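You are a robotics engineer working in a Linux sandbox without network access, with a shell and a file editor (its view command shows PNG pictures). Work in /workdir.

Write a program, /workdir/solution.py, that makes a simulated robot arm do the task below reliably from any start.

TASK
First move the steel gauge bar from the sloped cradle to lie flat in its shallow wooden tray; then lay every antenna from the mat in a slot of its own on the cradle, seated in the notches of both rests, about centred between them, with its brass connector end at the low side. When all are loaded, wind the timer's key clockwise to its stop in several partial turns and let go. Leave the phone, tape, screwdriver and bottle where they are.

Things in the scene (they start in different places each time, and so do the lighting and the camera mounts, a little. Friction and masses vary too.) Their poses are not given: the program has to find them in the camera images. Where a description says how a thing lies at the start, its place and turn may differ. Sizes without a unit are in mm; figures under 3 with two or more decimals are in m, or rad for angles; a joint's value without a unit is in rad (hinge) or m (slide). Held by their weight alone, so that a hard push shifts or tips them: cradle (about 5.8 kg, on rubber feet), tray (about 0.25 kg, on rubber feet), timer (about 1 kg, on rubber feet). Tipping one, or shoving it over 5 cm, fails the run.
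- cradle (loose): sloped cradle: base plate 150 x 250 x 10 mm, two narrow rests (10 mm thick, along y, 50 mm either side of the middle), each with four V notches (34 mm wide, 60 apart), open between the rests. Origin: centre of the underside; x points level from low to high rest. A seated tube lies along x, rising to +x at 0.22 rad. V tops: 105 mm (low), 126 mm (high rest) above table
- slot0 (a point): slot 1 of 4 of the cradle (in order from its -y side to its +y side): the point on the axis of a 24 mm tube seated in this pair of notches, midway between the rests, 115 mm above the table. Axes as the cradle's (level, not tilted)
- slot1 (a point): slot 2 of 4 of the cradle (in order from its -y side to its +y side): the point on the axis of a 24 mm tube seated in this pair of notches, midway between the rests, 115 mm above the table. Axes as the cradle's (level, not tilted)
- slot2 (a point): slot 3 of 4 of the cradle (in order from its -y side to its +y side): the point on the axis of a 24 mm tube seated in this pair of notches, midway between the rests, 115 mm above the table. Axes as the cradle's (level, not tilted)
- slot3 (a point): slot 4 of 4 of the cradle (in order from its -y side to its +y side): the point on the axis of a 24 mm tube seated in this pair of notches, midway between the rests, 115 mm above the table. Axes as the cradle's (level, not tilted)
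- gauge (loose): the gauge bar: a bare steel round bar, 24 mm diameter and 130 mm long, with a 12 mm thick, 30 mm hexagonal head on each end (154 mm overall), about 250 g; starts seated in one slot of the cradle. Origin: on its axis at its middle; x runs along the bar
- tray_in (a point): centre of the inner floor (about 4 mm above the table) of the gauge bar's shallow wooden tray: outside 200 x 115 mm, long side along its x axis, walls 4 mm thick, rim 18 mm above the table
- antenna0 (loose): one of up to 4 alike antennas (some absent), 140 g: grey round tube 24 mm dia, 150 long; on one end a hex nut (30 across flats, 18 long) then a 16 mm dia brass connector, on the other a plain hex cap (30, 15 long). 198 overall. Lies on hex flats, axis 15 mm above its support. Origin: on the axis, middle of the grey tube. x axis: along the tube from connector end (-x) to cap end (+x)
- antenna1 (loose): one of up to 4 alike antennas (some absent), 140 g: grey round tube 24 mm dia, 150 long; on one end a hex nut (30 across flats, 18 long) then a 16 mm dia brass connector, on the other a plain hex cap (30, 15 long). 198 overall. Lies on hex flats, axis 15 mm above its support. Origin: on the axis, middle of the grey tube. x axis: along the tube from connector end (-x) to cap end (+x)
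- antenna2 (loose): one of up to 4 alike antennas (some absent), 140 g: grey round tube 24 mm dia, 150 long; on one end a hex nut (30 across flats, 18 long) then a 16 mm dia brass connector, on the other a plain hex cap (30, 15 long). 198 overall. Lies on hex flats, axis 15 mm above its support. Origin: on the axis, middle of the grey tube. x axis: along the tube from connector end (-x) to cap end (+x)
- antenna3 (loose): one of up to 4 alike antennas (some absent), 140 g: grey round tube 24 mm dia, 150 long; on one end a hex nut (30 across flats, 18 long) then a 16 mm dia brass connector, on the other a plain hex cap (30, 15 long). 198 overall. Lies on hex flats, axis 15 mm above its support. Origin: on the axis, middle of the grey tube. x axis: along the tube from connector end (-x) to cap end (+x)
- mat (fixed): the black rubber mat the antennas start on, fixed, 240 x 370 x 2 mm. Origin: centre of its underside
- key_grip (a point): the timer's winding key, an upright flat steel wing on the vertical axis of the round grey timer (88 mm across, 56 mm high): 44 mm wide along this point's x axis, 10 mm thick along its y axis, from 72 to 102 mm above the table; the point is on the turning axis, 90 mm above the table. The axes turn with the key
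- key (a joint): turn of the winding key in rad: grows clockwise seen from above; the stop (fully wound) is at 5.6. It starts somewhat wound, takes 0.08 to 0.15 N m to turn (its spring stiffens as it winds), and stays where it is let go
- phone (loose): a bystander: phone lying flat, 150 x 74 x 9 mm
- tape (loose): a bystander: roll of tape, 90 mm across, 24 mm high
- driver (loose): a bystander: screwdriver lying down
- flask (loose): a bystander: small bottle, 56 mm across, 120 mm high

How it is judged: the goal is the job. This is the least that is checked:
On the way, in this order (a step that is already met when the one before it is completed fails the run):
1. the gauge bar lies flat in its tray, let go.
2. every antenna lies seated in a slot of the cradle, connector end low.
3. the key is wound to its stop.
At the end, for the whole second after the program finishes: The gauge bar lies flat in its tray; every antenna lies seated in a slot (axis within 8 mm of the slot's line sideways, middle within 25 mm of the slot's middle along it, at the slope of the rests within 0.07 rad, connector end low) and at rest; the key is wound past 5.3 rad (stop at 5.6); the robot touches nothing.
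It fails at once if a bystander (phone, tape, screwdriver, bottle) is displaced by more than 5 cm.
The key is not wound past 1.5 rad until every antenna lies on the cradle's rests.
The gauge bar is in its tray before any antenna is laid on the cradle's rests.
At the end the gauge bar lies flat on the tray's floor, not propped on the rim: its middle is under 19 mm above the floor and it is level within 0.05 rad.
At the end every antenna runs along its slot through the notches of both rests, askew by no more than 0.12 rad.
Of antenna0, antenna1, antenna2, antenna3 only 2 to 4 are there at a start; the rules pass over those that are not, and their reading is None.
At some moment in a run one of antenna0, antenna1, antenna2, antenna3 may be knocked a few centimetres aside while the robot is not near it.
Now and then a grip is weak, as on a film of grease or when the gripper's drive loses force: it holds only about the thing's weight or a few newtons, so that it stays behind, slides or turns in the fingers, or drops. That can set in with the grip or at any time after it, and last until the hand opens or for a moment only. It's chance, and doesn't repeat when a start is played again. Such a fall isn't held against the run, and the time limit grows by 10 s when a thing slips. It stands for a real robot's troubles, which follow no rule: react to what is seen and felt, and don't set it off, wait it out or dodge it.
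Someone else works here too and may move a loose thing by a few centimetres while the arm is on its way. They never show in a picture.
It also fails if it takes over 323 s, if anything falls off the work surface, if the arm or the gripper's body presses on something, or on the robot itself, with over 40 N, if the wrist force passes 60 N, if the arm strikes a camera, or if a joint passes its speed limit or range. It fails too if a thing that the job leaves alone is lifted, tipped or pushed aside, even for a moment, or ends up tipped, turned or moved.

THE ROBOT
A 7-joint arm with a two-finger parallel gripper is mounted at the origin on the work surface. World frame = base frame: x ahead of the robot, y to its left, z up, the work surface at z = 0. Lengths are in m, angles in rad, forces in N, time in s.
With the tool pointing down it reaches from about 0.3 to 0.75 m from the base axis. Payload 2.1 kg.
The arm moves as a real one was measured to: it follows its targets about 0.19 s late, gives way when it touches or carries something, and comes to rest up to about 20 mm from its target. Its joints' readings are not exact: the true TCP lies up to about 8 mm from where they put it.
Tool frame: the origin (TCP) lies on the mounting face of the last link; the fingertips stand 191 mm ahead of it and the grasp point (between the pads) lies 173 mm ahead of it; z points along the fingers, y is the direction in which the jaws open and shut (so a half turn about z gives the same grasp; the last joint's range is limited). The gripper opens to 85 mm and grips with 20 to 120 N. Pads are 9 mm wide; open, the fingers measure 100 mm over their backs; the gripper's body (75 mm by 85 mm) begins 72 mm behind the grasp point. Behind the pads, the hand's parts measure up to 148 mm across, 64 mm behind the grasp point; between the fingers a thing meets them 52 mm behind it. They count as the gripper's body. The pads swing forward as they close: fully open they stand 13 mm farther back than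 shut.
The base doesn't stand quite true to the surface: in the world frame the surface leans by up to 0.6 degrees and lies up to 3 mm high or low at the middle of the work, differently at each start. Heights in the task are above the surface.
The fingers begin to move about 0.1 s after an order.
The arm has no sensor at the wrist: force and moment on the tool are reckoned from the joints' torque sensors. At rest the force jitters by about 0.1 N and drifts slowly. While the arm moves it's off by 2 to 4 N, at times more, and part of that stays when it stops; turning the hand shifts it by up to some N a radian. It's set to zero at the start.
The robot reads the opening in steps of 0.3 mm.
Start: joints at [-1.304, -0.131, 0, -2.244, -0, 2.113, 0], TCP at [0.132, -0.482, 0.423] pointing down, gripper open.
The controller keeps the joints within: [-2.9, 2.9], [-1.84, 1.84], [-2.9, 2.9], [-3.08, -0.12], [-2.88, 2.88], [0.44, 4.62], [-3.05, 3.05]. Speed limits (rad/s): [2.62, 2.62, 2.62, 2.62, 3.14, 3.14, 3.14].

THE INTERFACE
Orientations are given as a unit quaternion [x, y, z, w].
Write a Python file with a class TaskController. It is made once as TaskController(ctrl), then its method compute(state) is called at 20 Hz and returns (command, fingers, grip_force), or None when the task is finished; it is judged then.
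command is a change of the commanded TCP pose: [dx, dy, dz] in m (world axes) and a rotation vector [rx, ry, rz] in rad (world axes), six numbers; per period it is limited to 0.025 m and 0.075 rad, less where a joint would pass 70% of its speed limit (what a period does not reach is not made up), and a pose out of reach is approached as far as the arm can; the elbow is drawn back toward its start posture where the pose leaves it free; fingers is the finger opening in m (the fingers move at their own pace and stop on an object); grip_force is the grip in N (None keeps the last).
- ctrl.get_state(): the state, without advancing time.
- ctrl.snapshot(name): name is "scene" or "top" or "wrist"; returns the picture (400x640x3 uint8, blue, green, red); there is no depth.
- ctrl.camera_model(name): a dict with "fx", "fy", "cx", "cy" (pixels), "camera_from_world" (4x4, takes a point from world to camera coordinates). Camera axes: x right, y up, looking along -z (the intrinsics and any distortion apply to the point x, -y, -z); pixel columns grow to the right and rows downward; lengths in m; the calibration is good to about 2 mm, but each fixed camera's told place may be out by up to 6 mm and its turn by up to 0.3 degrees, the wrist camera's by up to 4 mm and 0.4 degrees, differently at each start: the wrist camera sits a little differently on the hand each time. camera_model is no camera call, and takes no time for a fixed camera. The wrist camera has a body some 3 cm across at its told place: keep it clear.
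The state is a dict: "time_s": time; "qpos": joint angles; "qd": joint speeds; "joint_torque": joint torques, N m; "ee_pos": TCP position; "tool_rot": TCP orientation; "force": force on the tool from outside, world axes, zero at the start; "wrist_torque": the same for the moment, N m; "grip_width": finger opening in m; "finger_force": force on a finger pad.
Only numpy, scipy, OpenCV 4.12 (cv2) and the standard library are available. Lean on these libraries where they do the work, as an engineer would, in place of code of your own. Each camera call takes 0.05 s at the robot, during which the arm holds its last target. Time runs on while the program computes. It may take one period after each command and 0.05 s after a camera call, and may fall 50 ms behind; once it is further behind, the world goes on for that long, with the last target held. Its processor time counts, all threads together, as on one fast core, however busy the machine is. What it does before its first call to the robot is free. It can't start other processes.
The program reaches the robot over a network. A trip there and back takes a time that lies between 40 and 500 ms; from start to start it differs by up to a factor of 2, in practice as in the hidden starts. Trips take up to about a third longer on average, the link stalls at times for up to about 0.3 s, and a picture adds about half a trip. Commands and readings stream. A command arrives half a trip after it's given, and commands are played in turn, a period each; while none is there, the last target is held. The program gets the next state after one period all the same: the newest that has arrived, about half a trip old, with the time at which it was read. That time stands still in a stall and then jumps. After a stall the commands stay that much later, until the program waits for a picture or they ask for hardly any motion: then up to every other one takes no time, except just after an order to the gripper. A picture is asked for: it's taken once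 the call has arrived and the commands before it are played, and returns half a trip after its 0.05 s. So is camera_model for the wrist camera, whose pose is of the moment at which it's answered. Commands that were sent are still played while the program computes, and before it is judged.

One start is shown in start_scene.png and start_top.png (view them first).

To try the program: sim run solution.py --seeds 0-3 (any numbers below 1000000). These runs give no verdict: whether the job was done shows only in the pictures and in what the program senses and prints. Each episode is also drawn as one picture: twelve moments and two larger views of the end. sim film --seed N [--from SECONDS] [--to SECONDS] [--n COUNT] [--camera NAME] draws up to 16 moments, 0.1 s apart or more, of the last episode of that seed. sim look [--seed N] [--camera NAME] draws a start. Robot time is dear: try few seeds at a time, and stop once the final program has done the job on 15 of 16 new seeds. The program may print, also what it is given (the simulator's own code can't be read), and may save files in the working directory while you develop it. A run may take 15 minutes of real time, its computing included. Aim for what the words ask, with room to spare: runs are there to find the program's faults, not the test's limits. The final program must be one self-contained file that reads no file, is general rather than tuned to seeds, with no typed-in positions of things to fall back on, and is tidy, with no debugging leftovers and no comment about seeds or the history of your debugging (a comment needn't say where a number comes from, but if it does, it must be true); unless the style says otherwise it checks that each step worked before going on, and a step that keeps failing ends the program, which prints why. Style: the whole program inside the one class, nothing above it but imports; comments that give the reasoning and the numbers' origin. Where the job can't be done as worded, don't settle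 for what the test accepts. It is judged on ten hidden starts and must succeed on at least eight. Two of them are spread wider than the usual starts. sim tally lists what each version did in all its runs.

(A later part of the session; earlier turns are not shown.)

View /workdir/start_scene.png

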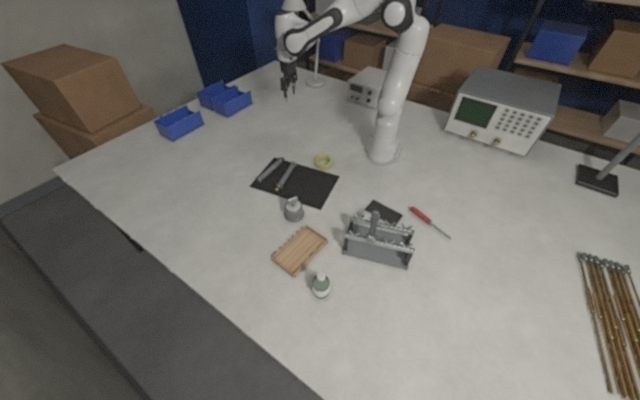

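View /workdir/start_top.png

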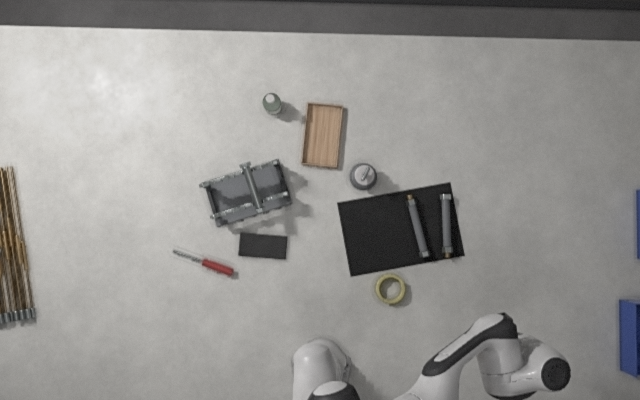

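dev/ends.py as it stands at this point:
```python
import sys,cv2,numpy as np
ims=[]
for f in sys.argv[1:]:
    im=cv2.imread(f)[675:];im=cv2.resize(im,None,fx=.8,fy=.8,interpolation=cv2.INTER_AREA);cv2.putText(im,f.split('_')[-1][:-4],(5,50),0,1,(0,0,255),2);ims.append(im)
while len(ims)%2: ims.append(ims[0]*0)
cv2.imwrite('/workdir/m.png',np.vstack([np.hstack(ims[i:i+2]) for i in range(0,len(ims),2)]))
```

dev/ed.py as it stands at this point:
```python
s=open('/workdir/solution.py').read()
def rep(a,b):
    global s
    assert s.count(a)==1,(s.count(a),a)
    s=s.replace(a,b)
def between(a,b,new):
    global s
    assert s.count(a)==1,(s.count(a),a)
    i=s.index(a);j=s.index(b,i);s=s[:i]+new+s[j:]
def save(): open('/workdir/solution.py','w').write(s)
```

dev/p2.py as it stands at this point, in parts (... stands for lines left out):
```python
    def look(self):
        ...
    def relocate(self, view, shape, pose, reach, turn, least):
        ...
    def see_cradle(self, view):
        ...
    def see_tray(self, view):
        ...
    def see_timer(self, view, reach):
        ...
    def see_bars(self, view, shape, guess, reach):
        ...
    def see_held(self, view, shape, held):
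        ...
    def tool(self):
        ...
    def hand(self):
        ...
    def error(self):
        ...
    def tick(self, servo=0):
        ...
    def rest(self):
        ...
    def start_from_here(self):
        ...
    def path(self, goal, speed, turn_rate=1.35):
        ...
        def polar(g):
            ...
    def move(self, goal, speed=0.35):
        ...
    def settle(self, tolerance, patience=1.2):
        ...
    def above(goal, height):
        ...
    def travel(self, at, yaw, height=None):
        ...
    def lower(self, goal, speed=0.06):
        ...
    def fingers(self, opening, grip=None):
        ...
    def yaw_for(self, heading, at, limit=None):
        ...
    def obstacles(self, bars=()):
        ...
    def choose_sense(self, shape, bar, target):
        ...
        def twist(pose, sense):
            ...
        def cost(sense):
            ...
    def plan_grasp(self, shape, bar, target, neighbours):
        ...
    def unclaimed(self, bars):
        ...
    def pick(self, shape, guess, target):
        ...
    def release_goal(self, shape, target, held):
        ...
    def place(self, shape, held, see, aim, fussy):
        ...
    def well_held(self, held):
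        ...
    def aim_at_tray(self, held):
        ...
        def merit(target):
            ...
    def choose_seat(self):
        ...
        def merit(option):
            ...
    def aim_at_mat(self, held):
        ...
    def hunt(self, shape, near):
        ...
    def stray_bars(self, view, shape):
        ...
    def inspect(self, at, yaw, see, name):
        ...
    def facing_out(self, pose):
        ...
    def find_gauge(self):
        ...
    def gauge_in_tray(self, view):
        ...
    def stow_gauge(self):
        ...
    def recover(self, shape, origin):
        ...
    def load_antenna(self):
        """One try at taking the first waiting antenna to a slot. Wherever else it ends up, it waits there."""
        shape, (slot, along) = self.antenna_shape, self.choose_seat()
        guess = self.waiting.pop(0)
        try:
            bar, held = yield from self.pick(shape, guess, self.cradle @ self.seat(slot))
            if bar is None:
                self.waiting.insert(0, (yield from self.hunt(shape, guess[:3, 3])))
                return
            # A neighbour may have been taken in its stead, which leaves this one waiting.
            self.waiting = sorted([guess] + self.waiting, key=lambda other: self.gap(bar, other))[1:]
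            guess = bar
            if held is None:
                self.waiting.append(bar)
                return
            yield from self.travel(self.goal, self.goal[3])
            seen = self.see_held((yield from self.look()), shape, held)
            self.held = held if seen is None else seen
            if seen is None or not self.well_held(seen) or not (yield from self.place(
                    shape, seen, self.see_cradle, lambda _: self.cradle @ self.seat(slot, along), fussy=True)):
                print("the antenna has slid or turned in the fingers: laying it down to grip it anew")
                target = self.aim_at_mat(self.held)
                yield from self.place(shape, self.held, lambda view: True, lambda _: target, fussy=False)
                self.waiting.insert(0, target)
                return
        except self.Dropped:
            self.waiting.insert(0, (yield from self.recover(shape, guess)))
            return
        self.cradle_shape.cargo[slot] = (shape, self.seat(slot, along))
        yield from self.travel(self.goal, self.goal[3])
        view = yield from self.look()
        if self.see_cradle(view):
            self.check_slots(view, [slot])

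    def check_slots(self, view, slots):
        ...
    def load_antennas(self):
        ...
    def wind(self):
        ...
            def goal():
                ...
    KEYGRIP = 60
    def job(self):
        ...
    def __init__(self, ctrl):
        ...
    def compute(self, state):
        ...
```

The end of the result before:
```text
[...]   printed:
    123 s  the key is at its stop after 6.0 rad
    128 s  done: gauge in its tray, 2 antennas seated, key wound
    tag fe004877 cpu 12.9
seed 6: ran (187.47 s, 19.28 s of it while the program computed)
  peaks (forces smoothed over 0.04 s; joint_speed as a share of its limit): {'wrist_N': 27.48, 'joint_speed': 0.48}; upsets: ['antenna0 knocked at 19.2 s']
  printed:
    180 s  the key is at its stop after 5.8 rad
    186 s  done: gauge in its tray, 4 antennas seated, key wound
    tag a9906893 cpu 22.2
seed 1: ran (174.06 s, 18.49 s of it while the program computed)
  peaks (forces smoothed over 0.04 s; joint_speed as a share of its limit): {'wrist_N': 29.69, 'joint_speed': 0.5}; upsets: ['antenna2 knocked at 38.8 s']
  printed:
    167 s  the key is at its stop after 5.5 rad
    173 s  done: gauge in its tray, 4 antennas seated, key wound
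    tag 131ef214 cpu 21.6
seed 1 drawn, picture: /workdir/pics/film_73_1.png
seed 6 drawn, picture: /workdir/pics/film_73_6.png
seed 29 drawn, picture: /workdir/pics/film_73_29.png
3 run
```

```bash
cd /workdir; export OPENBLAS_NUM_THREADS=1; grep -v "  fit\|settle\|seat None\|cradle_shape" data/s29.txt | cut -c1-110 | sed -n '14,$p'; grep -E "plan|held|lower False" data/s6.txt data/s1.txt | cut -c1-90; python3 dev/ends.py pics/film_73_{1,6,29}.png pics/film_70_{35,37,39}.png
```

View /workdir/m.png

```text
  16.6    tray_shape [ 681.8 -101.5    7.9] [ 0.032  0.002 -0.   ] score 0.98  cpu 0.11
  18.2 LOOK 5 goal [ 0.677 -0.101  0.073  0.031  0.025] err [ -3.3  -1.1 -12.9 -17.6  19.7  -7.9]
  18.2    held True [ 5.4  0.3 -5.4] [ 0.001 -0.018 -0.107]
  18.2    tray_shape [683.1 -95.3   5.8] [ 0.038  0.003 -0.   ] score 0.98  cpu 0.12
  21.0 lower True err [ 0.2  0.1  1.1  1.1  5.8 -0.5] dF [1.061 0.052 1.63 ]
  21.4 fingers (0.042,) 41.2 0.4s F 0
  23.4 LOOK 6 goal [ 0.683 -0.095  0.205  0.038  0.   ] err [ 2.8  0.8 -0.2  5.  -0.  -0.2]
  23.4    tray_shape [ 681.3 -102.8    6.4] [ 0.03   0.013 -0.005] score 0.97  cpu 0.14
  23.4    intray True [ 2.2  0.6 19. ] [-0.013  0.     0.   ]
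  25.3 LOOK 7 goal [ 0.613 -0.199  0.205 -0.105  0.   ] err [ 4.1 -3.1 -3.4 -3.7 15.3 -3.9]
  25.3    plan shift -6 open 46 room 69 nb 0
  27.9 LOOK 8 goal [ 0.602 -0.301  0.081 -0.074  0.   ] err [ -1.7  -0.5  -6.3 -10.2  18.3  -2.7]
  27.9    plan shift -6 open 46 room 66 nb 0
  30.1 lower True err [-2.1  1.1 -0.9  0.1  2.5  0.2] dF [-0.795 -0.125 -0.774]
  30.6 fingers (0,) 19.3 0.6s F 81
  32.7 LOOK 9 goal [ 0.602 -0.298  0.205 -0.06   0.   ] err [  3.1   0.7  -4.8   2.4 -15.8   1.6]
  32.7    held True [ 8.7 -0.7 -2.9] [-0.004 -0.016 -0.068]
  35.8 LOOK 10 goal [0.641 0.23  0.205 0.133 0.   ] err [  0.9  -1.2  -5.6   1.3 -15.7   9.1]
  35.8    held True [  9.   -0.1 -11. ] [ 0.001 -0.014  0.06 ]
  37.7 LOOK 11 goal [0.643 0.228 0.17  0.126 0.202] err [ 5.2  1.4 -7.7 -3.5 15.5 15.1]
  37.7    held True [ 8.8  0.1 -9.4] [ 0.003 -0.009  0.071]
  41.4 lower True err [-4.8  2.5  3.3  4.8 -3.4  3.5] dF [-0.344  0.73   1.351]
  41.8 fingers (0.042,) 40.9 0.4s F 0
  43.8 LOOK 12 goal [0.652 0.228 0.205 0.139 0.   ] err [  2.8  -0.8  -3.4 -13.1 -24.9 -10.2]
  43.8    seat 3 [-5.5  2.5  3.1] [ 0.002 -0.012  0.181]
  48.2 LOOK 13 goal [ 0.592 -0.387  0.205 -3.246  0.   ] err [-0.9  0.9 -6.  -2.3  3.8 17.1]
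  48.2    plan shift -6 open 46 room 162 nb 0
  50.1 LOOK 14 goal [ 0.593 -0.397  0.08  -3.223  0.   ] err [-4.   2.7 -7.   7.6 24.5  5.1]
  50.1    plan shift -6 open 46 room 162 nb 0
  52.3 lower True err [-0.1 -0.  -1.2  0.3  2.3  0.4] dF [ 1.82  -0.359 -0.125]
  52.9 fingers (0,) 19.3 0.6s F 81
  55.0 LOOK 15 goal [ 0.597 -0.393  0.205 -3.214  0.   ] err [-0.5  1.7 -5.4 -1.5  2.4  9. ]
  55.0    held True [ 5.9 -0.4 -5.2] [ 0.005 -0.002  0.084]
  58.9 LOOK 16 goal [0.648 0.167 0.205 0.12  0.   ] err [ 5.7  0.5 -7.3 -9.2 12.1 -9.8]
  58.9    held True [ 5.9  0.1 -8.1] [ 0.005  0.002 -0.009]
  58.9    seat 3 [-6.2  3.3 -1.2] [-0.001 -0.009  0.033]
  61.0 LOOK 17 goal [0.646 0.166 0.167 0.119 0.218] err [  5.6  -0.2  -7.7 -11.3  13.    5. ]
  61.0    held True [ 5.8  0.1 -7.7] [ 0.006  0.003 -0.013]
  61.0    seat 3 [-6.3  2.8 -0.4] [-0.001 -0.007  0.045]
  63.7 lower True err [ 0.4  4.5  1.5  5.  -2.4  0.2] dF [-1.679  2.098  3.796]
  64.1 fingers (0.042,) 41.8 0.4s F 0
  66.2 LOOK 18 goal [0.659 0.172 0.205 0.129 0.   ] err [  2.9  -1.6  -3.5  -8.4 -22.2 -10.6]
  66.2    seat 3 [-6.4  3.8 -1.5] [ 0.001 -0.002  0.034]
  66.2    seat 2 [1.6 2.9 3.8] [-0.002 -0.015  0.031]
  68.0 LOOK 19 goal [0.664 0.135 0.205 0.121 0.   ] err [  6.9  -2.8  -3.6 -13.4 -22.  -10.2]
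  68.0    seat 3 [-7.   5.4 -5.2] [ 0.001 -0.006  0.159]
  68.0    seat 2 [1.9 3.  2.7] [ 0.    -0.014  0.034]
  70.9 LOOK 20 goal [ 0.501 -0.089  0.205  0.01   0.   ] err [ 3.2  1.1 -1.4  1.2 17.2 -9.9]
  70.9    timer_shape [ 504.6 -100.5    1.3] [-0.237 -0.001 -0.029] score 0.84  cpu 0.14
  72.8 LOOK 21 goal [ 0.505 -0.098  0.138 -0.237  0.   ] err [-1.9 -2.  -5.5 -8.5 17.9 23.3]
  72.8    timer_shape [504.9 -97.5   1.6] [-0.258  0.001 -0.03 ] score 0.82  cpu 0.09
  74.6 lower True err [-0.7 -0.  -0.2 -0.5  4.1  1.3] dF [ 0.698 -0.1    0.992]
  74.9 LOOK 22 goal [ 0.506 -0.095  0.104 -0.258  0.   ] err [-0.2 -0.1 -0.  -0.2  2.1  0.4]
  74.9    timer_shape [505.5 -96.    2. ] [-0.263  0.    -0.027] score 0.80  cpu 0.08
  76.1 fingers (0,) 6.3 0.6s F 80
  77.1 press 0.034 [-0.449  0.019 17.682]
  81.6 turn 1.8 from -0.264 felt None end -2.053
  82.6 press 0 [  5.677  -0.368 -21.88 ]
  83.1 fingers (0.04,) 39.7 0.5s F 0
  84.3 LOOK 23 goal [ 0.506 -0.093  0.139 -2.063  0.   ] err [  4.3   0.8  -4.1   3.4 -17.8  -5.1]
  84.3    timer_shape [504.6 -96.7   1.4] [ 1.058  0.013 -0.009] score 0.82  cpu 0.08
  88.0 LOOK 24 goal [ 0.504 -0.095  0.138  1.058  0.   ] err [  6.1   2.5  -3.5   9.8 -18.6 -36.6]
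  88.0    timer_shape [505.9 -96.3   1.4] [ 1.066  0.027 -0.012] score 0.85  cpu 0.12
  90.5 lower True err [-0.4  0.9 -0.   3.1  8.3  2.7] dF [ 1.119 -0.74   2.108]
  90.8 LOOK 25 goal [ 0.506 -0.093  0.103  1.066  0.   ] err [0.  0.9 0.1 2.7 6.8 2.9]
  90.8    timer_shape [506.1 -95.    2. ] [ 1.077  0.027 -0.01 ] score 0.83  cpu 0.08
  92.4 fingers (0,) 6.3 0.6s F 81
  93.3 press 0.034 [ 0.685  0.032 15.674]
  97.9 turn 1.8 from 1.078 felt None end -0.675
  98.8 press 0 [  2.386  -0.461 -15.353]
  99.3 fingers (0.04,) 39.7 0.5s F 0
 100.5 LOOK 26 goal [ 0.506 -0.092  0.139 -0.723  0.   ] err [  6.   -2.9  -3.5 -14.2 -31.1  33.5]
 100.5    timer_shape [506.  -97.    1.4] [2.456 0.009 0.024] score 0.81  cpu 0.08
 104.2 LOOK 27 goal [ 0.507 -0.095  0.138  2.456  0.   ] err [  1.5  -0.8  -4.3  -9.2 -17.3   1.3]
 104.2    timer_shape [505.6 -95.7   1.3] [2.473 0.021 0.015] score 0.83  cpu 0.09
 106.2 lower True err [-0.8 -0.9  0.1 -2.4  9.1  1.9] dF [-1.296 -1.37   0.558]
 106.5 LOOK 28 goal [ 0.505 -0.093  0.103  2.473  0.   ] err [-0.4 -0.8  0.2 -2.7  7.6  2.3]
 106.5    timer_shape [506.  -94.6   1.9] [2.485 0.024 0.016] score 0.80  cpu 0.08
 107.8 fingers (0,) 6.3 0.6s F 80
 108.7 press 0.034 [ 0.458 -0.508 16.162]
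 113.2 turn 1.8 from 2.488 felt None end 0.734
 114.8 turn -0.45 from 0.734 felt None end 1.128
 117.3 turn 0.9 from 1.128 felt 0.4466051421982766 end 0.308
 118.8 turn -0.45 from 0.308 felt None end 0.702
 120.8 turn 0.9 from 0.702 felt 0.28927478164980175 end 0.151
 121.7 press 0 [ -0.245  -0.654 -15.497]
 122.2 fingers (0.04,) 39.7 0.5s F 0
 124.9 LOOK 29 goal [ 0.681 -0.103  0.205  0.03   0.   ] err [  2.4  -1.8  -4.1  -1.3 -18.4  18. ]
 124.9    tray_shape [ 681.  -102.4    6. ] [ 0.03   0.011 -0.006] score 0.97  cpu 0.13
 124.9    intray True [ 3.3  0.2 19. ] [-0.015  0.     0.   ]
 127.0 LOOK 30 goal [0.662 0.136 0.205 0.123 0.   ] err [11.1  3.8 -5.4 10.2 -9.9 10.8]
 127.0    seat 3 [-6.6  5.2 -4.4] [-0.    -0.004  0.152]
 127.0    seat 2 [2.2 3.1 2.8] [-0.001 -0.01   0.02 ]
data/s6.txt:   7.2    plan shift 0 open 46 room 36 nb 4
data/s6.txt:   9.3    plan shift -0 open 46 room 35 nb 4
data/s6.txt:  14.2    held True [ 4.2  0.1 -4.9] [ 0.001  0.037 -0.164]
data/s6.txt:  16.3    held True [ 4.2 -0.2 -4.1] [-0.001  0.027 -0.164]
data/s6.txt:  18.2    held True [ 4.5 -0.  -5.8] [ 0.002  0.004 -0.181]
data/s6.txt:  25.8    plan shift -6 open 46 room 79 nb 1
data/s6.txt:  30.6    plan shift -6 open 46 room 74 nb 1
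data/s6.txt:  35.3    held True [ 3.7 -0.7 -4.3] [-0.002 -0.035  0.078]
data/s6.txt:  39.3    held True [ 3.5 -0.1 -9.5] [ 0.003 -0.015  0.041]
data/s6.txt:  41.2    held True [ 3.5  0.  -7.5] [ 0.003 -0.009 -0.032]
data/s6.txt:  50.7    plan shift 49 open 46 room 7 nb 0
data/s6.txt:  53.9    plan shift 34 open 46 room 4 nb 0
data/s6.txt:  58.8    held True [-29.3  -0.  -11.5] [ 0.007 -0.058  0.073]
data/s6.txt:  61.4    held True [-29.5   0.2 -12.5] [ 0.004 -0.061  0.022]
data/s6.txt:  63.4    held True [-29.9   0.3 -14. ] [ 0.006 -0.022 -0.05 ]
data/s6.txt:  74.3    plan shift -6 open 46 room 33 nb 1
data/s6.txt:  76.3    plan shift -6 open 46 room 35 nb 1
data/s6.txt:  81.0    held True [ 7.1 -0.7 -6.2] [-0.006  0.002 -0.026]
data/s6.txt:  84.1    held True [  7.1   0.6 -14.1] [ 0.004  0.003 -0.061]
data/s6.txt:  86.3    held True [ 7.3 -0.6 -8. ] [-0.005  0.002 -0.068]
data/s6.txt:  89.3 lower False err [-1.4 -0.3 -7.3  0.2 -3.5 -2.3] dF [-5.943 -1.024  9.08
data/s6.txt:  90.6    held True [  7.2  -0.2 -10.4] [-0.003  0.003 -0.065]
data/s6.txt: 102.4    plan shift -6 open 46 room 162 nb 0
data/s6.txt: 104.4    plan shift -6 open 46 room 162 nb 0
data/s6.txt: 109.1    held True [ 5.2 -0.7 -5.3] [-0.005 -0.032  0.034]
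data/s6.txt: 113.1    held True [  4.9   0.4 -10.3] [ 0.005 -0.018 -0.   ]
data/s6.txt: 115.5    held True [  4.9   0.3 -10. ] [ 0.003 -0.015 -0.038]
data/s1.txt:   7.7    plan shift -0 open 46 room 37 nb 4
data/s1.txt:   9.8    plan shift 0 open 46 room 36 nb 4
data/s1.txt:  15.6    held True [  4.    0.1 -11.4] [ 0.001  0.044 -0.072]
data/s1.txt:  17.6    held True [  4.5   0.2 -11.9] [-0.003  0.04  -0.126]
data/s1.txt:  19.1    held True [  4.8  -0.3 -12.6] [ 0.003  0.029 -0.184]
data/s1.txt:  27.6    plan shift -6 open 46 room 35 nb 1
data/s1.txt:  29.7    plan shift -6 open 46 room 38 nb 1
data/s1.txt:  34.2    held True [ 6.   0.1 -7.6] [0.047 0.001 0.   ]
data/s1.txt:  37.4    held True [  6.    0.1 -12. ] [-0.004  0.006  0.049]
data/s1.txt:  39.3    held True [  5.9   0.1 -12.4] [-0.002  0.013  0.04 ]
data/s1.txt:  48.5    plan shift -6 open 46 room 49 nb 1
data/s1.txt:  51.1    plan shift -6 open 46 room 44 nb 1
data/s1.txt:  55.7    held True [ 4.2  0.1 -6.2] [ 0.015 -0.052 -0.083]
data/s1.txt:  58.5    held True [  3.8   0.1 -13.1] [ 0.014  0.008 -0.008]
data/s1.txt:  60.5    held True [  3.4   0.1 -13.9] [ 0.015  0.025 -0.011]
data/s1.txt:  71.2    plan shift -6 open 46 room 33 nb 1
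data/s1.txt:  73.0    plan shift -6 open 46 room 35 nb 1
data/s1.txt:  77.9    held True [ 7.3 -0.4 -7.8] [-0.004 -0.007  0.096]
data/s1.txt:  82.2    held True [  7.5   0.1 -11.5] [-0.002 -0.003  0.027]
data/s1.txt:  84.3    held True [  7.4   0.  -12. ] [-0.003  0.005  0.027]
data/s1.txt:  94.5    plan shift -6 open 46 room 162 nb 0
data/s1.txt:  96.4    plan shift -6 open 46 room 162 nb 0
data/s1.txt: 100.8    held True [ 6.  -0.4 -6.9] [-0.009  0.002 -0.038]
data/s1.txt: 104.0    held True [ 6.3 -0.3 -9.8] [-0.008  0.003 -0.025]
data/s1.txt: 106.3    held True [ 6.  -0.3 -9.6] [-0.006  0.01  -0.038]
data/s1.txt: 110.3 lower False err [-5.2  1.2  7.7  2.5 -0.4 -1.4] dF [-4.341 -1.454  9.21
data/s1.txt: 111.4    held True [  6.1  -0.3 -10. ] [-0.006  0.013 -0.037]
data/s1.txt: 115.6 lower False err [-1.   2.1  7.3  3.9  3.3  0.4] dF [-5.235  1.367  8.43
```

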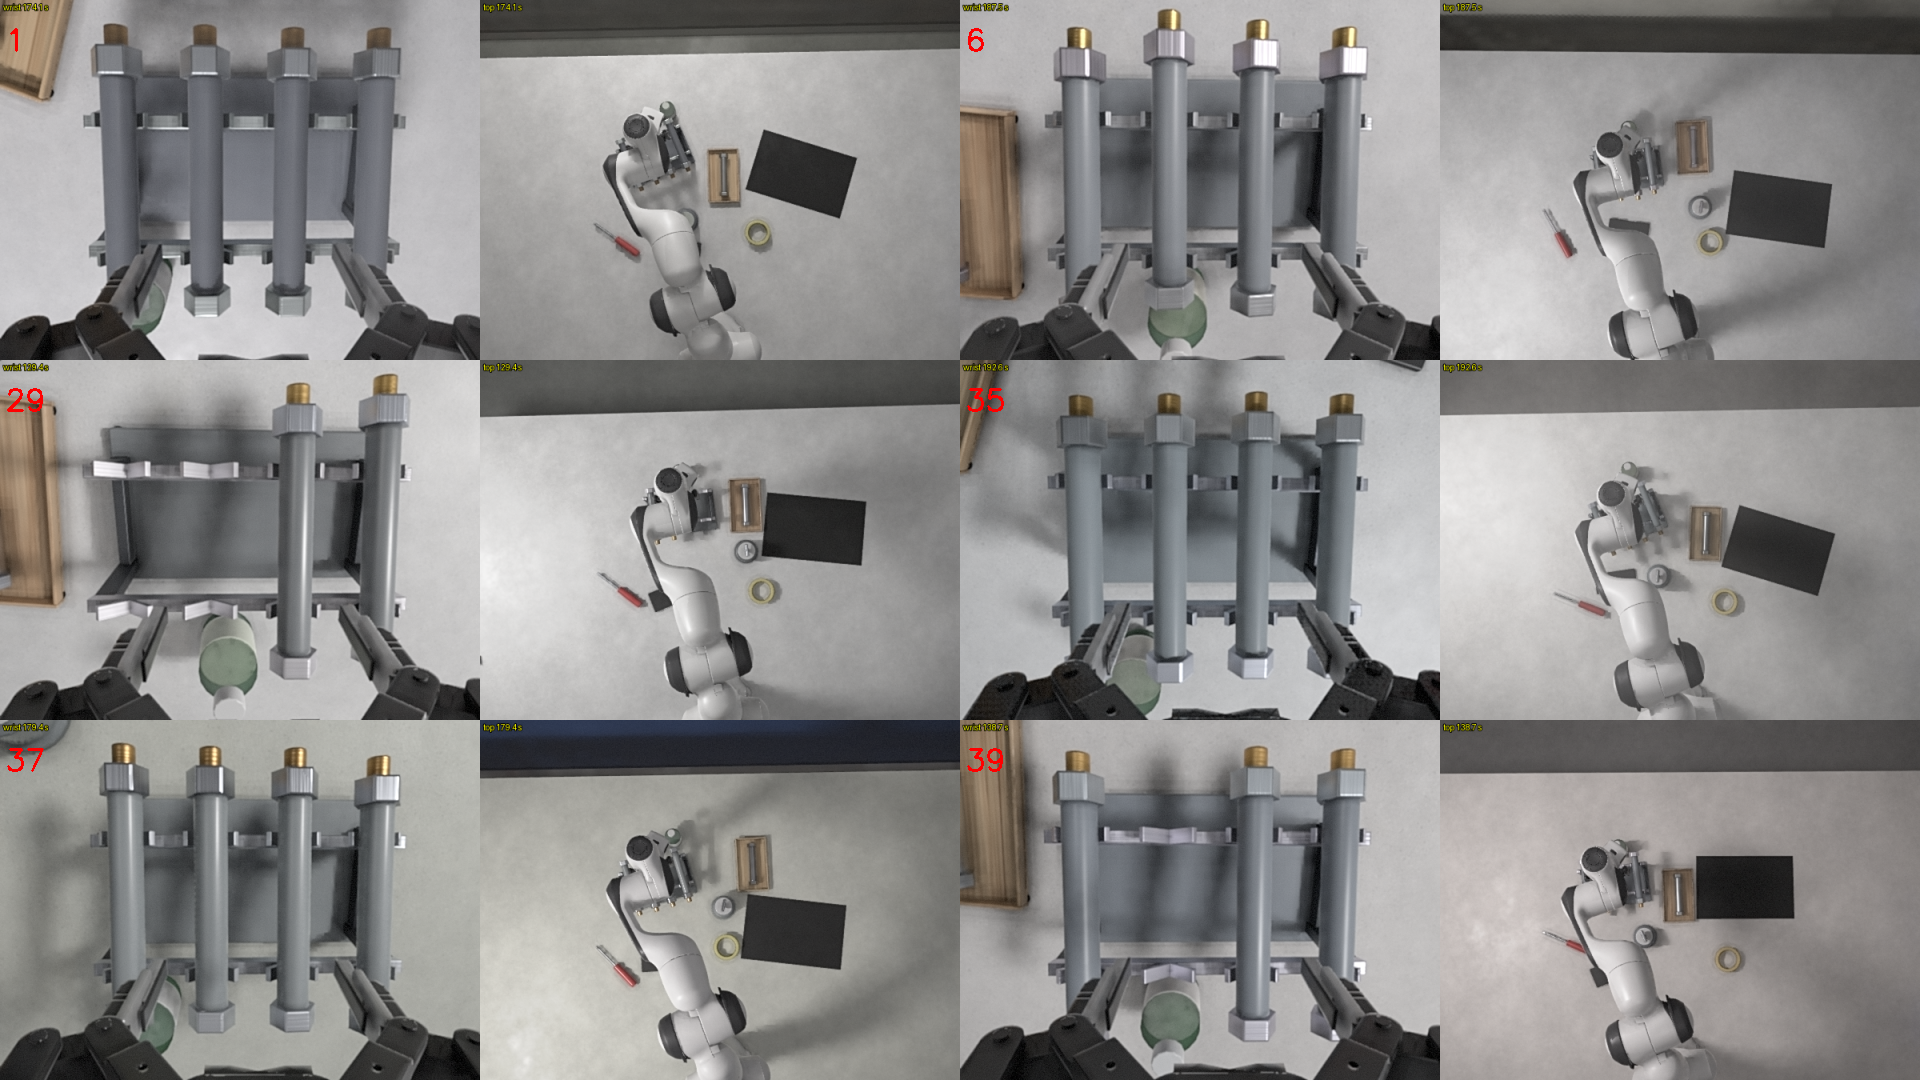

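```bash
cd /workdir; sed -n '/def choose_sense/,/# -* the key/p' solution.py; awk 'length>120' solution.py; python3 - <<'E'
import ast,re
src=open('/workdir/solution.py').read();t=ast.parse(src)
print([type(n).__name__ for n in t.body])
for n in ast.walk(t):
    if isinstance(n,ast.FunctionDef) and len(re.findall(r'\b'+n.name+r'\b',src))<2: print('unused',n.name)
for k in re.findall(r'^    ([A-Z_]+) =',src,re.M):
    if src.count(k)<2: print('unused',k)
E
```

```text
    def choose_sense(self, shape, bar, target):
        """0 or pi: the hand's x axis along the bar or against it, whichever suits the last joint at both ends of
        the trip. Falling a little short at the pick is harmless: the bar is then held askew by that much."""
        def twist(pose, sense):
            return abs(self.wrap(self.heading(pose)[0] + sense - np.arctan2(pose[1, 3], pose[0, 3])))

        def cost(sense):
            pick, place = twist(bar, sense), twist(target, sense)
            if shape is self.gauge_shape:
                return pick
            return 0.5 * pick + place + 10 * max(pick - self.WRIST_RANGE, 0) + 100 * max(place - 2.75, 0)

        return min((0, np.pi), key=cost)

    def plan_grasp(self, shape, bar, target, neighbours):
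        """Goal, opening and the hand's room for the grip nearest the bar's balance point with 5 mm of room.
        Between nearly equal choices, the one that the hand already hovers over wins."""
        obstacles = self.obstacles([(self.antenna_shape, other) for other in neighbours])
        yaw, rise = self.heading(bar @ self.pose(yaw=self.choose_sense(shape, bar, target)))
        # One picture gives the rise to about 0.05 rad only, so a bar that seems nearly level is taken as level.
        level = abs(rise) < 0.08
        yaw, tilt = self.yaw_for(yaw, bar[:3, 3]), 0 if level else np.clip(rise, -self.TILT_RANGE, self.TILT_RANGE)
        balance, options = self.BALANCE * (shape is self.antenna_shape), []
        shifts = (0, -0.012, 0.012, -0.024, 0.024, -0.04, 0.04, -0.055, 0.055)
        for shift, opening in product(shifts, (0.046, 0.038, 0.031)):
            hand = self.pose(bar[:3, 3] + (balance + shift) * bar[:3, 0], yaw, tilt) @ self.pose((0, 0, self.DEPTH))
            room = self.hand_shape(opening).clearance(hand, obstacles)
            goal = np.r_[hand[:3, 3], yaw, tilt]
            merit = min(room, 0.005) - 0.08 * abs(shift) + 0.15 * opening + 0.002 * self.hovers_over(goal, 0.016)
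            options.append((merit, goal, opening, room))
            if room > 0.005 and len(options) == 1:
                break
        return max(options, key=lambda option: option[0])[1:]

    def spot_bar(self, shape, guess, target):
        """Look down on a guess; the unclaimed bars near it, nearest first."""
        self.opening = 0.046
        yaw = self.heading(guess)[0] + self.choose_sense(shape, guess, target)
        yield from self.travel(guess[:3, 3], self.yaw_for(yaw, guess[:3, 3]))
        view = yield from self.look()
        if np.linalg.norm(guess[:2, 3] - self.cradle[:2, 3]) < 0.13:
            if self.see_cradle(view) and guess[2, 3] < 0.07:
                view.screens.append((self.cradle_shape, self.cradle))
        bars = self.see_bars(view, shape, guess, 0.12)
        return self.confirm(view, shape, self.unclaimed(bars, self.waiting if shape is self.gauge_shape else ()))

    def hunt(self, shape, near):
        """Search for a bar that fell or is not where it was: first around near, then over the rest of the work."""
        self.opening = 0.085
        elsewhere = [pose[:3, 3] for pose in (self.cradle, self.tray, self.mat, self.timer)]
        for count, at in enumerate([near, near] + elsewhere):
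            # The second look turns the hand, to see what the fingers hid.
            yield from self.travel(at, np.arctan2(at[1], at[0]) + 1.5 * (count == 1), 0.085)
            bars = self.see_strays((yield from self.look()), shape)
            if bars:
                return bars[0]
        raise self.Failure("a bar is nowhere to be seen")

    def recover(self, shape, origin):
        """Where a bar that slipped from the fingers may be now."""
        hand = self.hand()[:3, 3]
        if np.linalg.norm(hand[:2] - origin[:2, 3]) < 0.04:
            return origin
        return (yield from self.hunt(shape, hand))

    def pick(self, shape, bar, target, neighbours):
        """Grip a bar that has been seen from above and lift it clear. Returns where it lay; self.held tells
        whether it is in the hand."""
        grasp, self.opening, room = self.plan_grasp(shape, bar, target, neighbours)
        for _ in range(3):
            if room < 0.005:  # the fingers may touch something on the way down, so feel the way
                yield from self.travel(grasp, grasp[3])
                if not (yield from self.lower(self.above(grasp, self.HOVER))):
                    return bar
            yield from self.approach(grasp)
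            view = yield from self.look()
            found = self.see_again(view, shape, bar)
            bars = self.unclaimed(self.see_bars(view, shape, bar, 0.07)) if found is None else [found]
            if not bars:
                return bar
            bar = bars[0]
            grasp, self.opening, room = self.plan_grasp(shape, bar, target, neighbours)
            if found is not None and self.hovers_over(grasp, 0.016):
                break
        else:
            return bar
        if not (yield from self.lower(grasp)):
            self.report("something keeps the fingers from getting round the bar")
            return bar
        opening = self.opening
        width = yield from self.fingers(0)
        if not 0.0165 < width < 0.027 or self.state["finger_force"] < self.GRIP / 2:
            self.report(f"no sound grip on the tube: {1000 * width:.0f} mm at {self.state['finger_force']:.0f} N")
            yield from self.fingers(opening)
            return bar
        self.held = np.linalg.inv(self.pose(grasp[:3], *grasp[3:])) @ bar
        for lift in (self.move(self.above(self.goal, 0.02), 0.1), self.travel(grasp, grasp[3])):
            yield from lift
            if self.state["finger_force"] < self.GRIP / 4:
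                self.report("the grip lost its force: putting the bar back")
                yield from self.move(np.r_[grasp[:2], min(self.goal[2], grasp[2] + self.HOVER), grasp[3:]], 0.2)
                yield from self.lower(grasp)
                yield from self.fingers(opening)
                break
        return bar

    def release_goal(self, shape, target):
        """The goal that puts the held bar at target, as far as the hand's tilt allows."""
        goals, (held_yaw, held_rise) = [], self.heading(self.held)
        for flip in (0, np.pi) if shape is self.gauge_shape else (0,):
            option = target @ self.pose(yaw=flip)
            yaw = self.yaw_for(self.heading(option)[0] - held_yaw, option[:3, 3])
            tilt = np.sign(self.held[0, 0]) * (self.heading(option)[1] - held_rise)
            tilt = np.clip(tilt, -self.TILT_RANGE, self.TILT_RANGE)
            # Where the tilt falls short, the bar swings level about the pads as it lands; so aim the gripped point.
            in_hand, on_target = (bar[:3, 3] + self.gripped() * bar[:3, 0] for bar in (self.held, option))
            goals.append(np.r_[on_target - self.pose(yaw=yaw, rise=tilt)[:3, :3] @ in_hand, yaw, tilt])
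        return min(goals, key=lambda goal: abs(goal[3] - np.arctan2(goal[1], goal[0])))

    def place(self, shape, see, aim):
        """Lay the held bar at aim(), after a look from above and one from close by. see(view) refreshes what
        aim() goes by and tells whether it showed. Returns the pose aimed at, or None if aim() found no place."""
        target, blocked = aim(), False
        if target is not None:
            goal = self.release_goal(shape, target)
            yield from self.travel(goal, goal[3])
        for _ in range(6):
            if target is None:
                return None
            view = yield from self.look()
            self.see_held(view, shape)
            if not see(view):
                yield from self.travel(goal, goal[3], 0.06)
                continue
            target = aim()
            if target is None:
                return None
            goal = self.release_goal(shape, target)
            if not self.hovers_over(goal, 0.012):
                yield from self.approach(goal)
            elif (yield from self.lower(goal)) or blocked:
                yield from self.fingers(0.042)
                yield from self.move(self.above(self.goal, 0.03), 0.12)
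                return target
            else:
                blocked = True
                yield from self.move(self.above(goal, self.HOVER), 0.1)
        raise self.Failure("the place for a bar does not show or keeps moving")

    def aim_at_tray(self):
        """Flat on the tray's floor, as near its middle as leaves the hand 25 mm from the tall things."""
        obstacles = self.obstacles()
        obstacles = obstacles[obstacles[:, 2] > self.tray[2, 3] + 0.035]

        def merit(target):
            goal = self.release_goal(self.gauge_shape, target)
            room = self.hand_shape(0.042).clearance(self.pose(goal[:3], *goal[3:]), obstacles)
            return min(room, 0.025) - 0.1 * np.linalg.norm(target[:2, 3] - self.tray[:2, 3])

        places = product((0, -0.008, 0.008), (0, -0.01, 0.01, -0.02, 0.02))
        return max((self.tray @ self.pose((x, y, 0.019)) for x, y in places), key=merit)

    def aim_at_cradle(self):
        """The best free seat for the held antenna, or None if there is none or it is held too far awry."""
        # The pads have to fit between the rests, and the hand has to make up for any swing.
        if abs(self.gripped()) > 0.032 or abs(self.held[2, 0]) > 0.15 or not self.cradle_in_order:
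            return None
        turn = np.arange(0, 2 * np.pi, 0.15)
        winding = [self.timer[:3, 3] + np.c_[radius * np.cos(turn), radius * np.sin(turn), np.full(len(turn), z)]
                   for radius, z in ((0.025, 0.09), (0.04, 0.12), (0.065, 0.15))]
        obstacles = np.vstack([self.bystanders, *winding])

        def merit(option):
            # Keep from the bottle and from where the hand will wind the key. With room to spare, the slot
            # farthest from the mat goes first, so that nothing is carried over loaded ones.
            bar = self.cradle @ self.seat(*option)
            return (min(self.antenna_shape.clearance(bar, obstacles), 0.02) - 0.3 * abs(option[1])
                    + 0.02 * np.linalg.norm(bar[:2, 3] - self.mat[:2, 3]) + 0.004 * (option[0] == self.slot))

        free = [slot for slot in range(len(self.SLOTS)) if slot not in self.cradle_shape.cargo
                and not any(other[2, 3] > 0.06 and self.overlap(self.cradle @ self.seat(slot), other, 0.04, 0)
                            for other in self.waiting)]
        if not free:
            return None
        self.slot, along = max(product(free, (0, -0.007, 0.007)), key=merit)
        return self.cradle @ self.seat(self.slot, along)

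    def aim_at_mat(self, others):
        """The place on the mat with the most room for the held antenna and the hand."""
        obstacles = self.obstacles([(self.antenna_shape, bar) for bar in others])

        def merit(at):
            room = min(shape.clearance(at, obstacles) for shape in (self.hand_shape(0.046), self.antenna_shape))
            return min(room, 0.04) - 0.01 * np.linalg.norm(at[:3, 3] - self.mat[:3, 3])

        target = max((self.mat @ self.pose((0, y, 0.02)) for y in self.spread(0.14, 0.02)), key=merit)
        hand_outward = (target[:2, 0] @ target[:2, 3] > 0) == (self.held[0, 0] > 0)
        return target if hand_outward else target @ self.pose(yaw=np.pi)

    # ------------------------------------------------------------------ the gauge and the antennas

    def inspect(self, pose, see, name):
        """Look down on a thing from cruising height, and from higher if it does not show."""
        bearing = np.arctan2(pose[1, 3], pose[0, 3])
        for extra in (0, 0.1):
            yield from self.travel(pose[:3, 3], bearing + self.wrap(self.heading(pose)[0] - bearing, np.pi), extra)
            view = yield from self.look()
            if see(view):
                return view
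        raise self.Failure(f"the wrist camera does not show the {name}")

    def find_gauge(self):
        view = yield from self.inspect(self.cradle, self.see_cradle, "cradle")
        fits = [self.fit_seated(view, self.gauge_shape, slot) for slot in range(len(self.SLOTS))]
        self.gauge = max(fits, key=lambda fit: fit[1])[0]

    def check_tray(self):
        self.opening = 0.06
        self.stowed = self.see_gauge_in_tray((yield from self.inspect(self.tray, self.see_tray, "tray")))
        return self.stowed

    def stow_gauge(self):
        shape = self.gauge_shape
        for _ in range(8):
            try:
                bars = yield from self.spot_bar(shape, self.gauge, self.tray)
                if not bars:
                    self.gauge = yield from self.hunt(shape, self.gauge[:3, 3])
                else:
                    self.gauge = bars[0]
                    self.gauge = yield from self.pick(shape, self.gauge, self.tray, self.waiting)
                if self.held is not None:
                    self.see_held((yield from self.look()), shape)
                    self.gauge = yield from self.place(shape, self.see_tray, self.aim_at_tray)
            except self.Dropped:
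                if np.linalg.norm(self.goal[:2] - self.tray[:2, 3]) < 0.05 and (yield from self.check_tray()):
                    return
                self.gauge = yield from self.recover(shape, self.gauge)
            if np.linalg.norm(self.gauge[:3, 3] - self.tray[:3, 3]) < 0.07 and (yield from self.check_tray()):
                return
        raise self.Failure("the gauge bar could not be laid flat in its tray")

    def load_antenna(self):
        """One try at taking the first waiting antenna to a slot. Wherever else it ends up, it waits there."""
        shape, guess, self.slot = self.antenna_shape, self.waiting[0], None
        bars = yield from self.spot_bar(shape, guess, self.cradle)
        if not bars:
            del self.waiting[0]
            self.waiting.insert(0, (yield from self.hunt(shape, guess[:3, 3])))
            return
        # What shows may be a neighbour rather than the one sought; that one then stays on the list.
        bar = bars[0]
        gaps = [self.gap(bar, other) for other in self.waiting]
        del self.waiting[int(np.argmin(gaps)) if min(gaps) < 0.02 else 0]
        if self.seat_of(bar) is not None:
            self.cradle_shape.cargo[self.seat_of(bar)] = (shape, np.linalg.inv(self.cradle) @ bar)
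            return

        def see(view):
            shows = self.see_cradle(view)
            self.cradle_in_order = not shows or self.see_seated(view)
            return shows

        try:
            bar = yield from self.pick(shape, bar, self.cradle, bars[1:])
            if self.held is None:
                self.waiting.append(bar)
                return
            self.cradle_in_order = True
            seat = None
            if self.see_held((yield from self.look()), shape):
                seat = yield from self.place(shape, see, self.aim_at_cradle)
            if seat is None:
                self.report("the antenna sits awry in the fingers or has no clear slot: laying it on the mat for now")
                # The held antenna hides what is under it from the wrist camera, so the top camera is asked.
                others = self.waiting + bars[1:] + self.antennas_on_mat(self.top_view())
                self.waiting.append((yield from self.place(shape, lambda view: True, lambda: self.aim_at_mat(others))))
                return
        except self.Dropped:
            self.waiting.insert(0, (yield from self.recover(shape, bar)))
            return
        self.cradle_shape.cargo[self.slot] = (shape, np.linalg.inv(self.cradle) @ seat)
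        self.see_seated((yield from self.inspect(seat, self.see_cradle, "cradle")))

    def load_antennas(self):
        """Load what is waiting, until the cradle shows every antenna seated and the mat shows none left."""
        for _ in range(16):
            if self.waiting:
                yield from self.load_antenna()
                continue
            self.opening = 0.085
            self.see_seated((yield from self.inspect(self.cradle, self.see_cradle, "cradle")))
            for guess in self.antennas_on_mat(self.top_view()):  # the arm may have hidden one at the start
                bars = yield from self.spot_bar(self.antenna_shape, guess, self.cradle)
                self.waiting += self.unclaimed(bars, self.waiting)[:1]
            if not self.waiting:
                return
        raise self.Failure("an antenna could not be seated in the cradle")

    # ------------------------------------------------------------------ the key
['ImportFrom', 'ImportFrom', 'Import', 'Import', 'ImportFrom', 'ClassDef']
unused compute
```

```bash
cd /workdir; PYTHONPATH=dev python3 - <<'E'
from ed import *
rep('''        self.opening = 0.085
        elsewhere =''','''        yield from self.travel(self.goal, self.goal[3])
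        self.opening = 0.085  # only now that the fingers are clear of everything
        elsewhere =''')
rep('''        if np.linalg.norm(guess[:2, 3] - self.cradle[:2, 3]) < 0.13:
            if self.see_cradle(view) and guess[2, 3] < 0.07:
                view.screens.append((self.cradle_shape, self.cradle))
''','''        at_cradle = np.linalg.norm(guess[:2, 3] - self.cradle[:2, 3]) < 0.13 and self.see_cradle(view)
        if at_cradle and guess[2, 3] < 0.07:  # the bar lies below the rests, which may hide some of it
            view.screens.append((self.cradle_shape, self.cradle))
''')
save()
E
md5sum solution.py; sim run solution.py --seeds 100-107 | tee data/f1.txt
```

```text
b4a67131833167629980da5b2ba2fd43  solution.py
seed 100: ran (124.97 s, 10.03 s of it while the program computed)
  peaks (forces smoothed over 0.04 s; joint_speed as a share of its limit): {'wrist_N': 24.71, 'joint_speed': 0.55}; upsets: ['antenna3 knocked at 7.6 s']
  printed:
    118 s  the key is at its stop after 5.4 rad
    124 s  done: gauge in its tray, 2 antennas seated, key wound
seed 101: ran (152.57 s, 13.61 s of it while the program computed)
  peaks (forces smoothed over 0.04 s; joint_speed as a share of its limit): {'wrist_N': 26.58, 'joint_speed': 0.5}; upsets: ['antenna1 knocked at 32.2 s']
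  printed:
    145 s  the key is at its stop after 5.6 rad
    151 s  done: gauge in its tray, 3 antennas seated, key wound
seed 102: ran (141.02 s, 11.12 s of it while the program computed)
  peaks (forces smoothed over 0.04 s; joint_speed as a share of its limit): {'wrist_N': 28.23, 'joint_speed': 0.43}; upsets: ['tray was moved 26 mm at 4.0 s', 'antenna2 knocked at 10.1 s']
  printed:
     13 s  the grip lost its force: putting the bar back
    134 s  the key is at its stop after 5.5 rad
    140 s  done: gauge in its tray, 2 antennas seated, key wound
seed 103: ran (125.31 s, 10.75 s of it while the program computed)
  peaks (forces smoothed over 0.04 s; joint_speed as a share of its limit): {'wrist_N': 25.81, 'joint_speed': 0.55}; upsets: ['tray was moved 18 mm at 3.6 s', 'antenna3 knocked at 21.9 s']
  printed:
    118 s  the key is at its stop after 5.5 rad
    124 s  done: gauge in its tray, 2 antennas seated, key wound
seed 104: ran (142.7 s, 11.93 s of it while the program computed)
  peaks (forces smoothed over 0.04 s; joint_speed as a share of its limit): {'wrist_N': 25.91, 'joint_speed': 0.5}; upsets: ['antenna1 knocked at 27.2 s']
  printed:
     55 s  the grip lost its force: putting the bar back
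    135 s  the key is at its stop after 5.9 rad
    141 s  done: gauge in its tray, 2 antennas seated, key wound
seed 105: ran (187.39 s, 19.02 s of it while the program computed)
  peaks (forces smoothed over 0.04 s; joint_speed as a share of its limit): {'wrist_N': 22.95, 'joint_speed': 0.55}; upsets: ['tray was moved 29 mm at 17.0 s', 'antenna1 knocked at 27.3 s']
  printed:
     33 s  the grip lost its force: putting the bar back
     34 s  a bar slipped from the fingers
    179 s  the key is at its stop after 5.5 rad
    186 s  done: gauge in its tray, 4 antennas seated, key wound
seed 106: ran (153.76 s, 13.8 s of it while the program computed)
  peaks (forces smoothed over 0.04 s; joint_speed as a share of its limit): {'wrist_N': 24.36, 'joint_speed': 0.52}; upsets: ['antenna0 knocked at 42.2 s']
  printed:
    146 s  the key is at its stop after 5.6 rad
    152 s  done: gauge in its tray, 3 antennas seated, key wound
seed 107: ran (129.32 s, 10.1 s of it while the program computed)
  peaks (forces smoothed over 0.04 s; joint_speed as a share of its limit): {'wrist_N': 26.39, 'joint_speed': 0.48}; upsets: ['antenna0 knocked at 48.1 s']
  printed:
    122 s  the key is at its stop after 5.5 rad
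    128 s  done: gauge in its tray, 2 antennas seated, key wound
seed 100 drawn, picture: /workdir/pics/film_81_100.png
seed 101 drawn, picture: /workdir/pics/film_81_101.png
seed 102 drawn, picture: /workdir/pics/film_81_102.png
seed 103 drawn, picture: /workdir/pics/film_81_103.png
seed 104 drawn, picture: /workdir/pics/film_81_104.png
seed 105 drawn, picture: /workdir/pics/film_81_105.png
seed 106 drawn, picture: /workdir/pics/film_81_106.png
seed 107 drawn, picture: /workdir/pics/film_81_107.png
8 run
```

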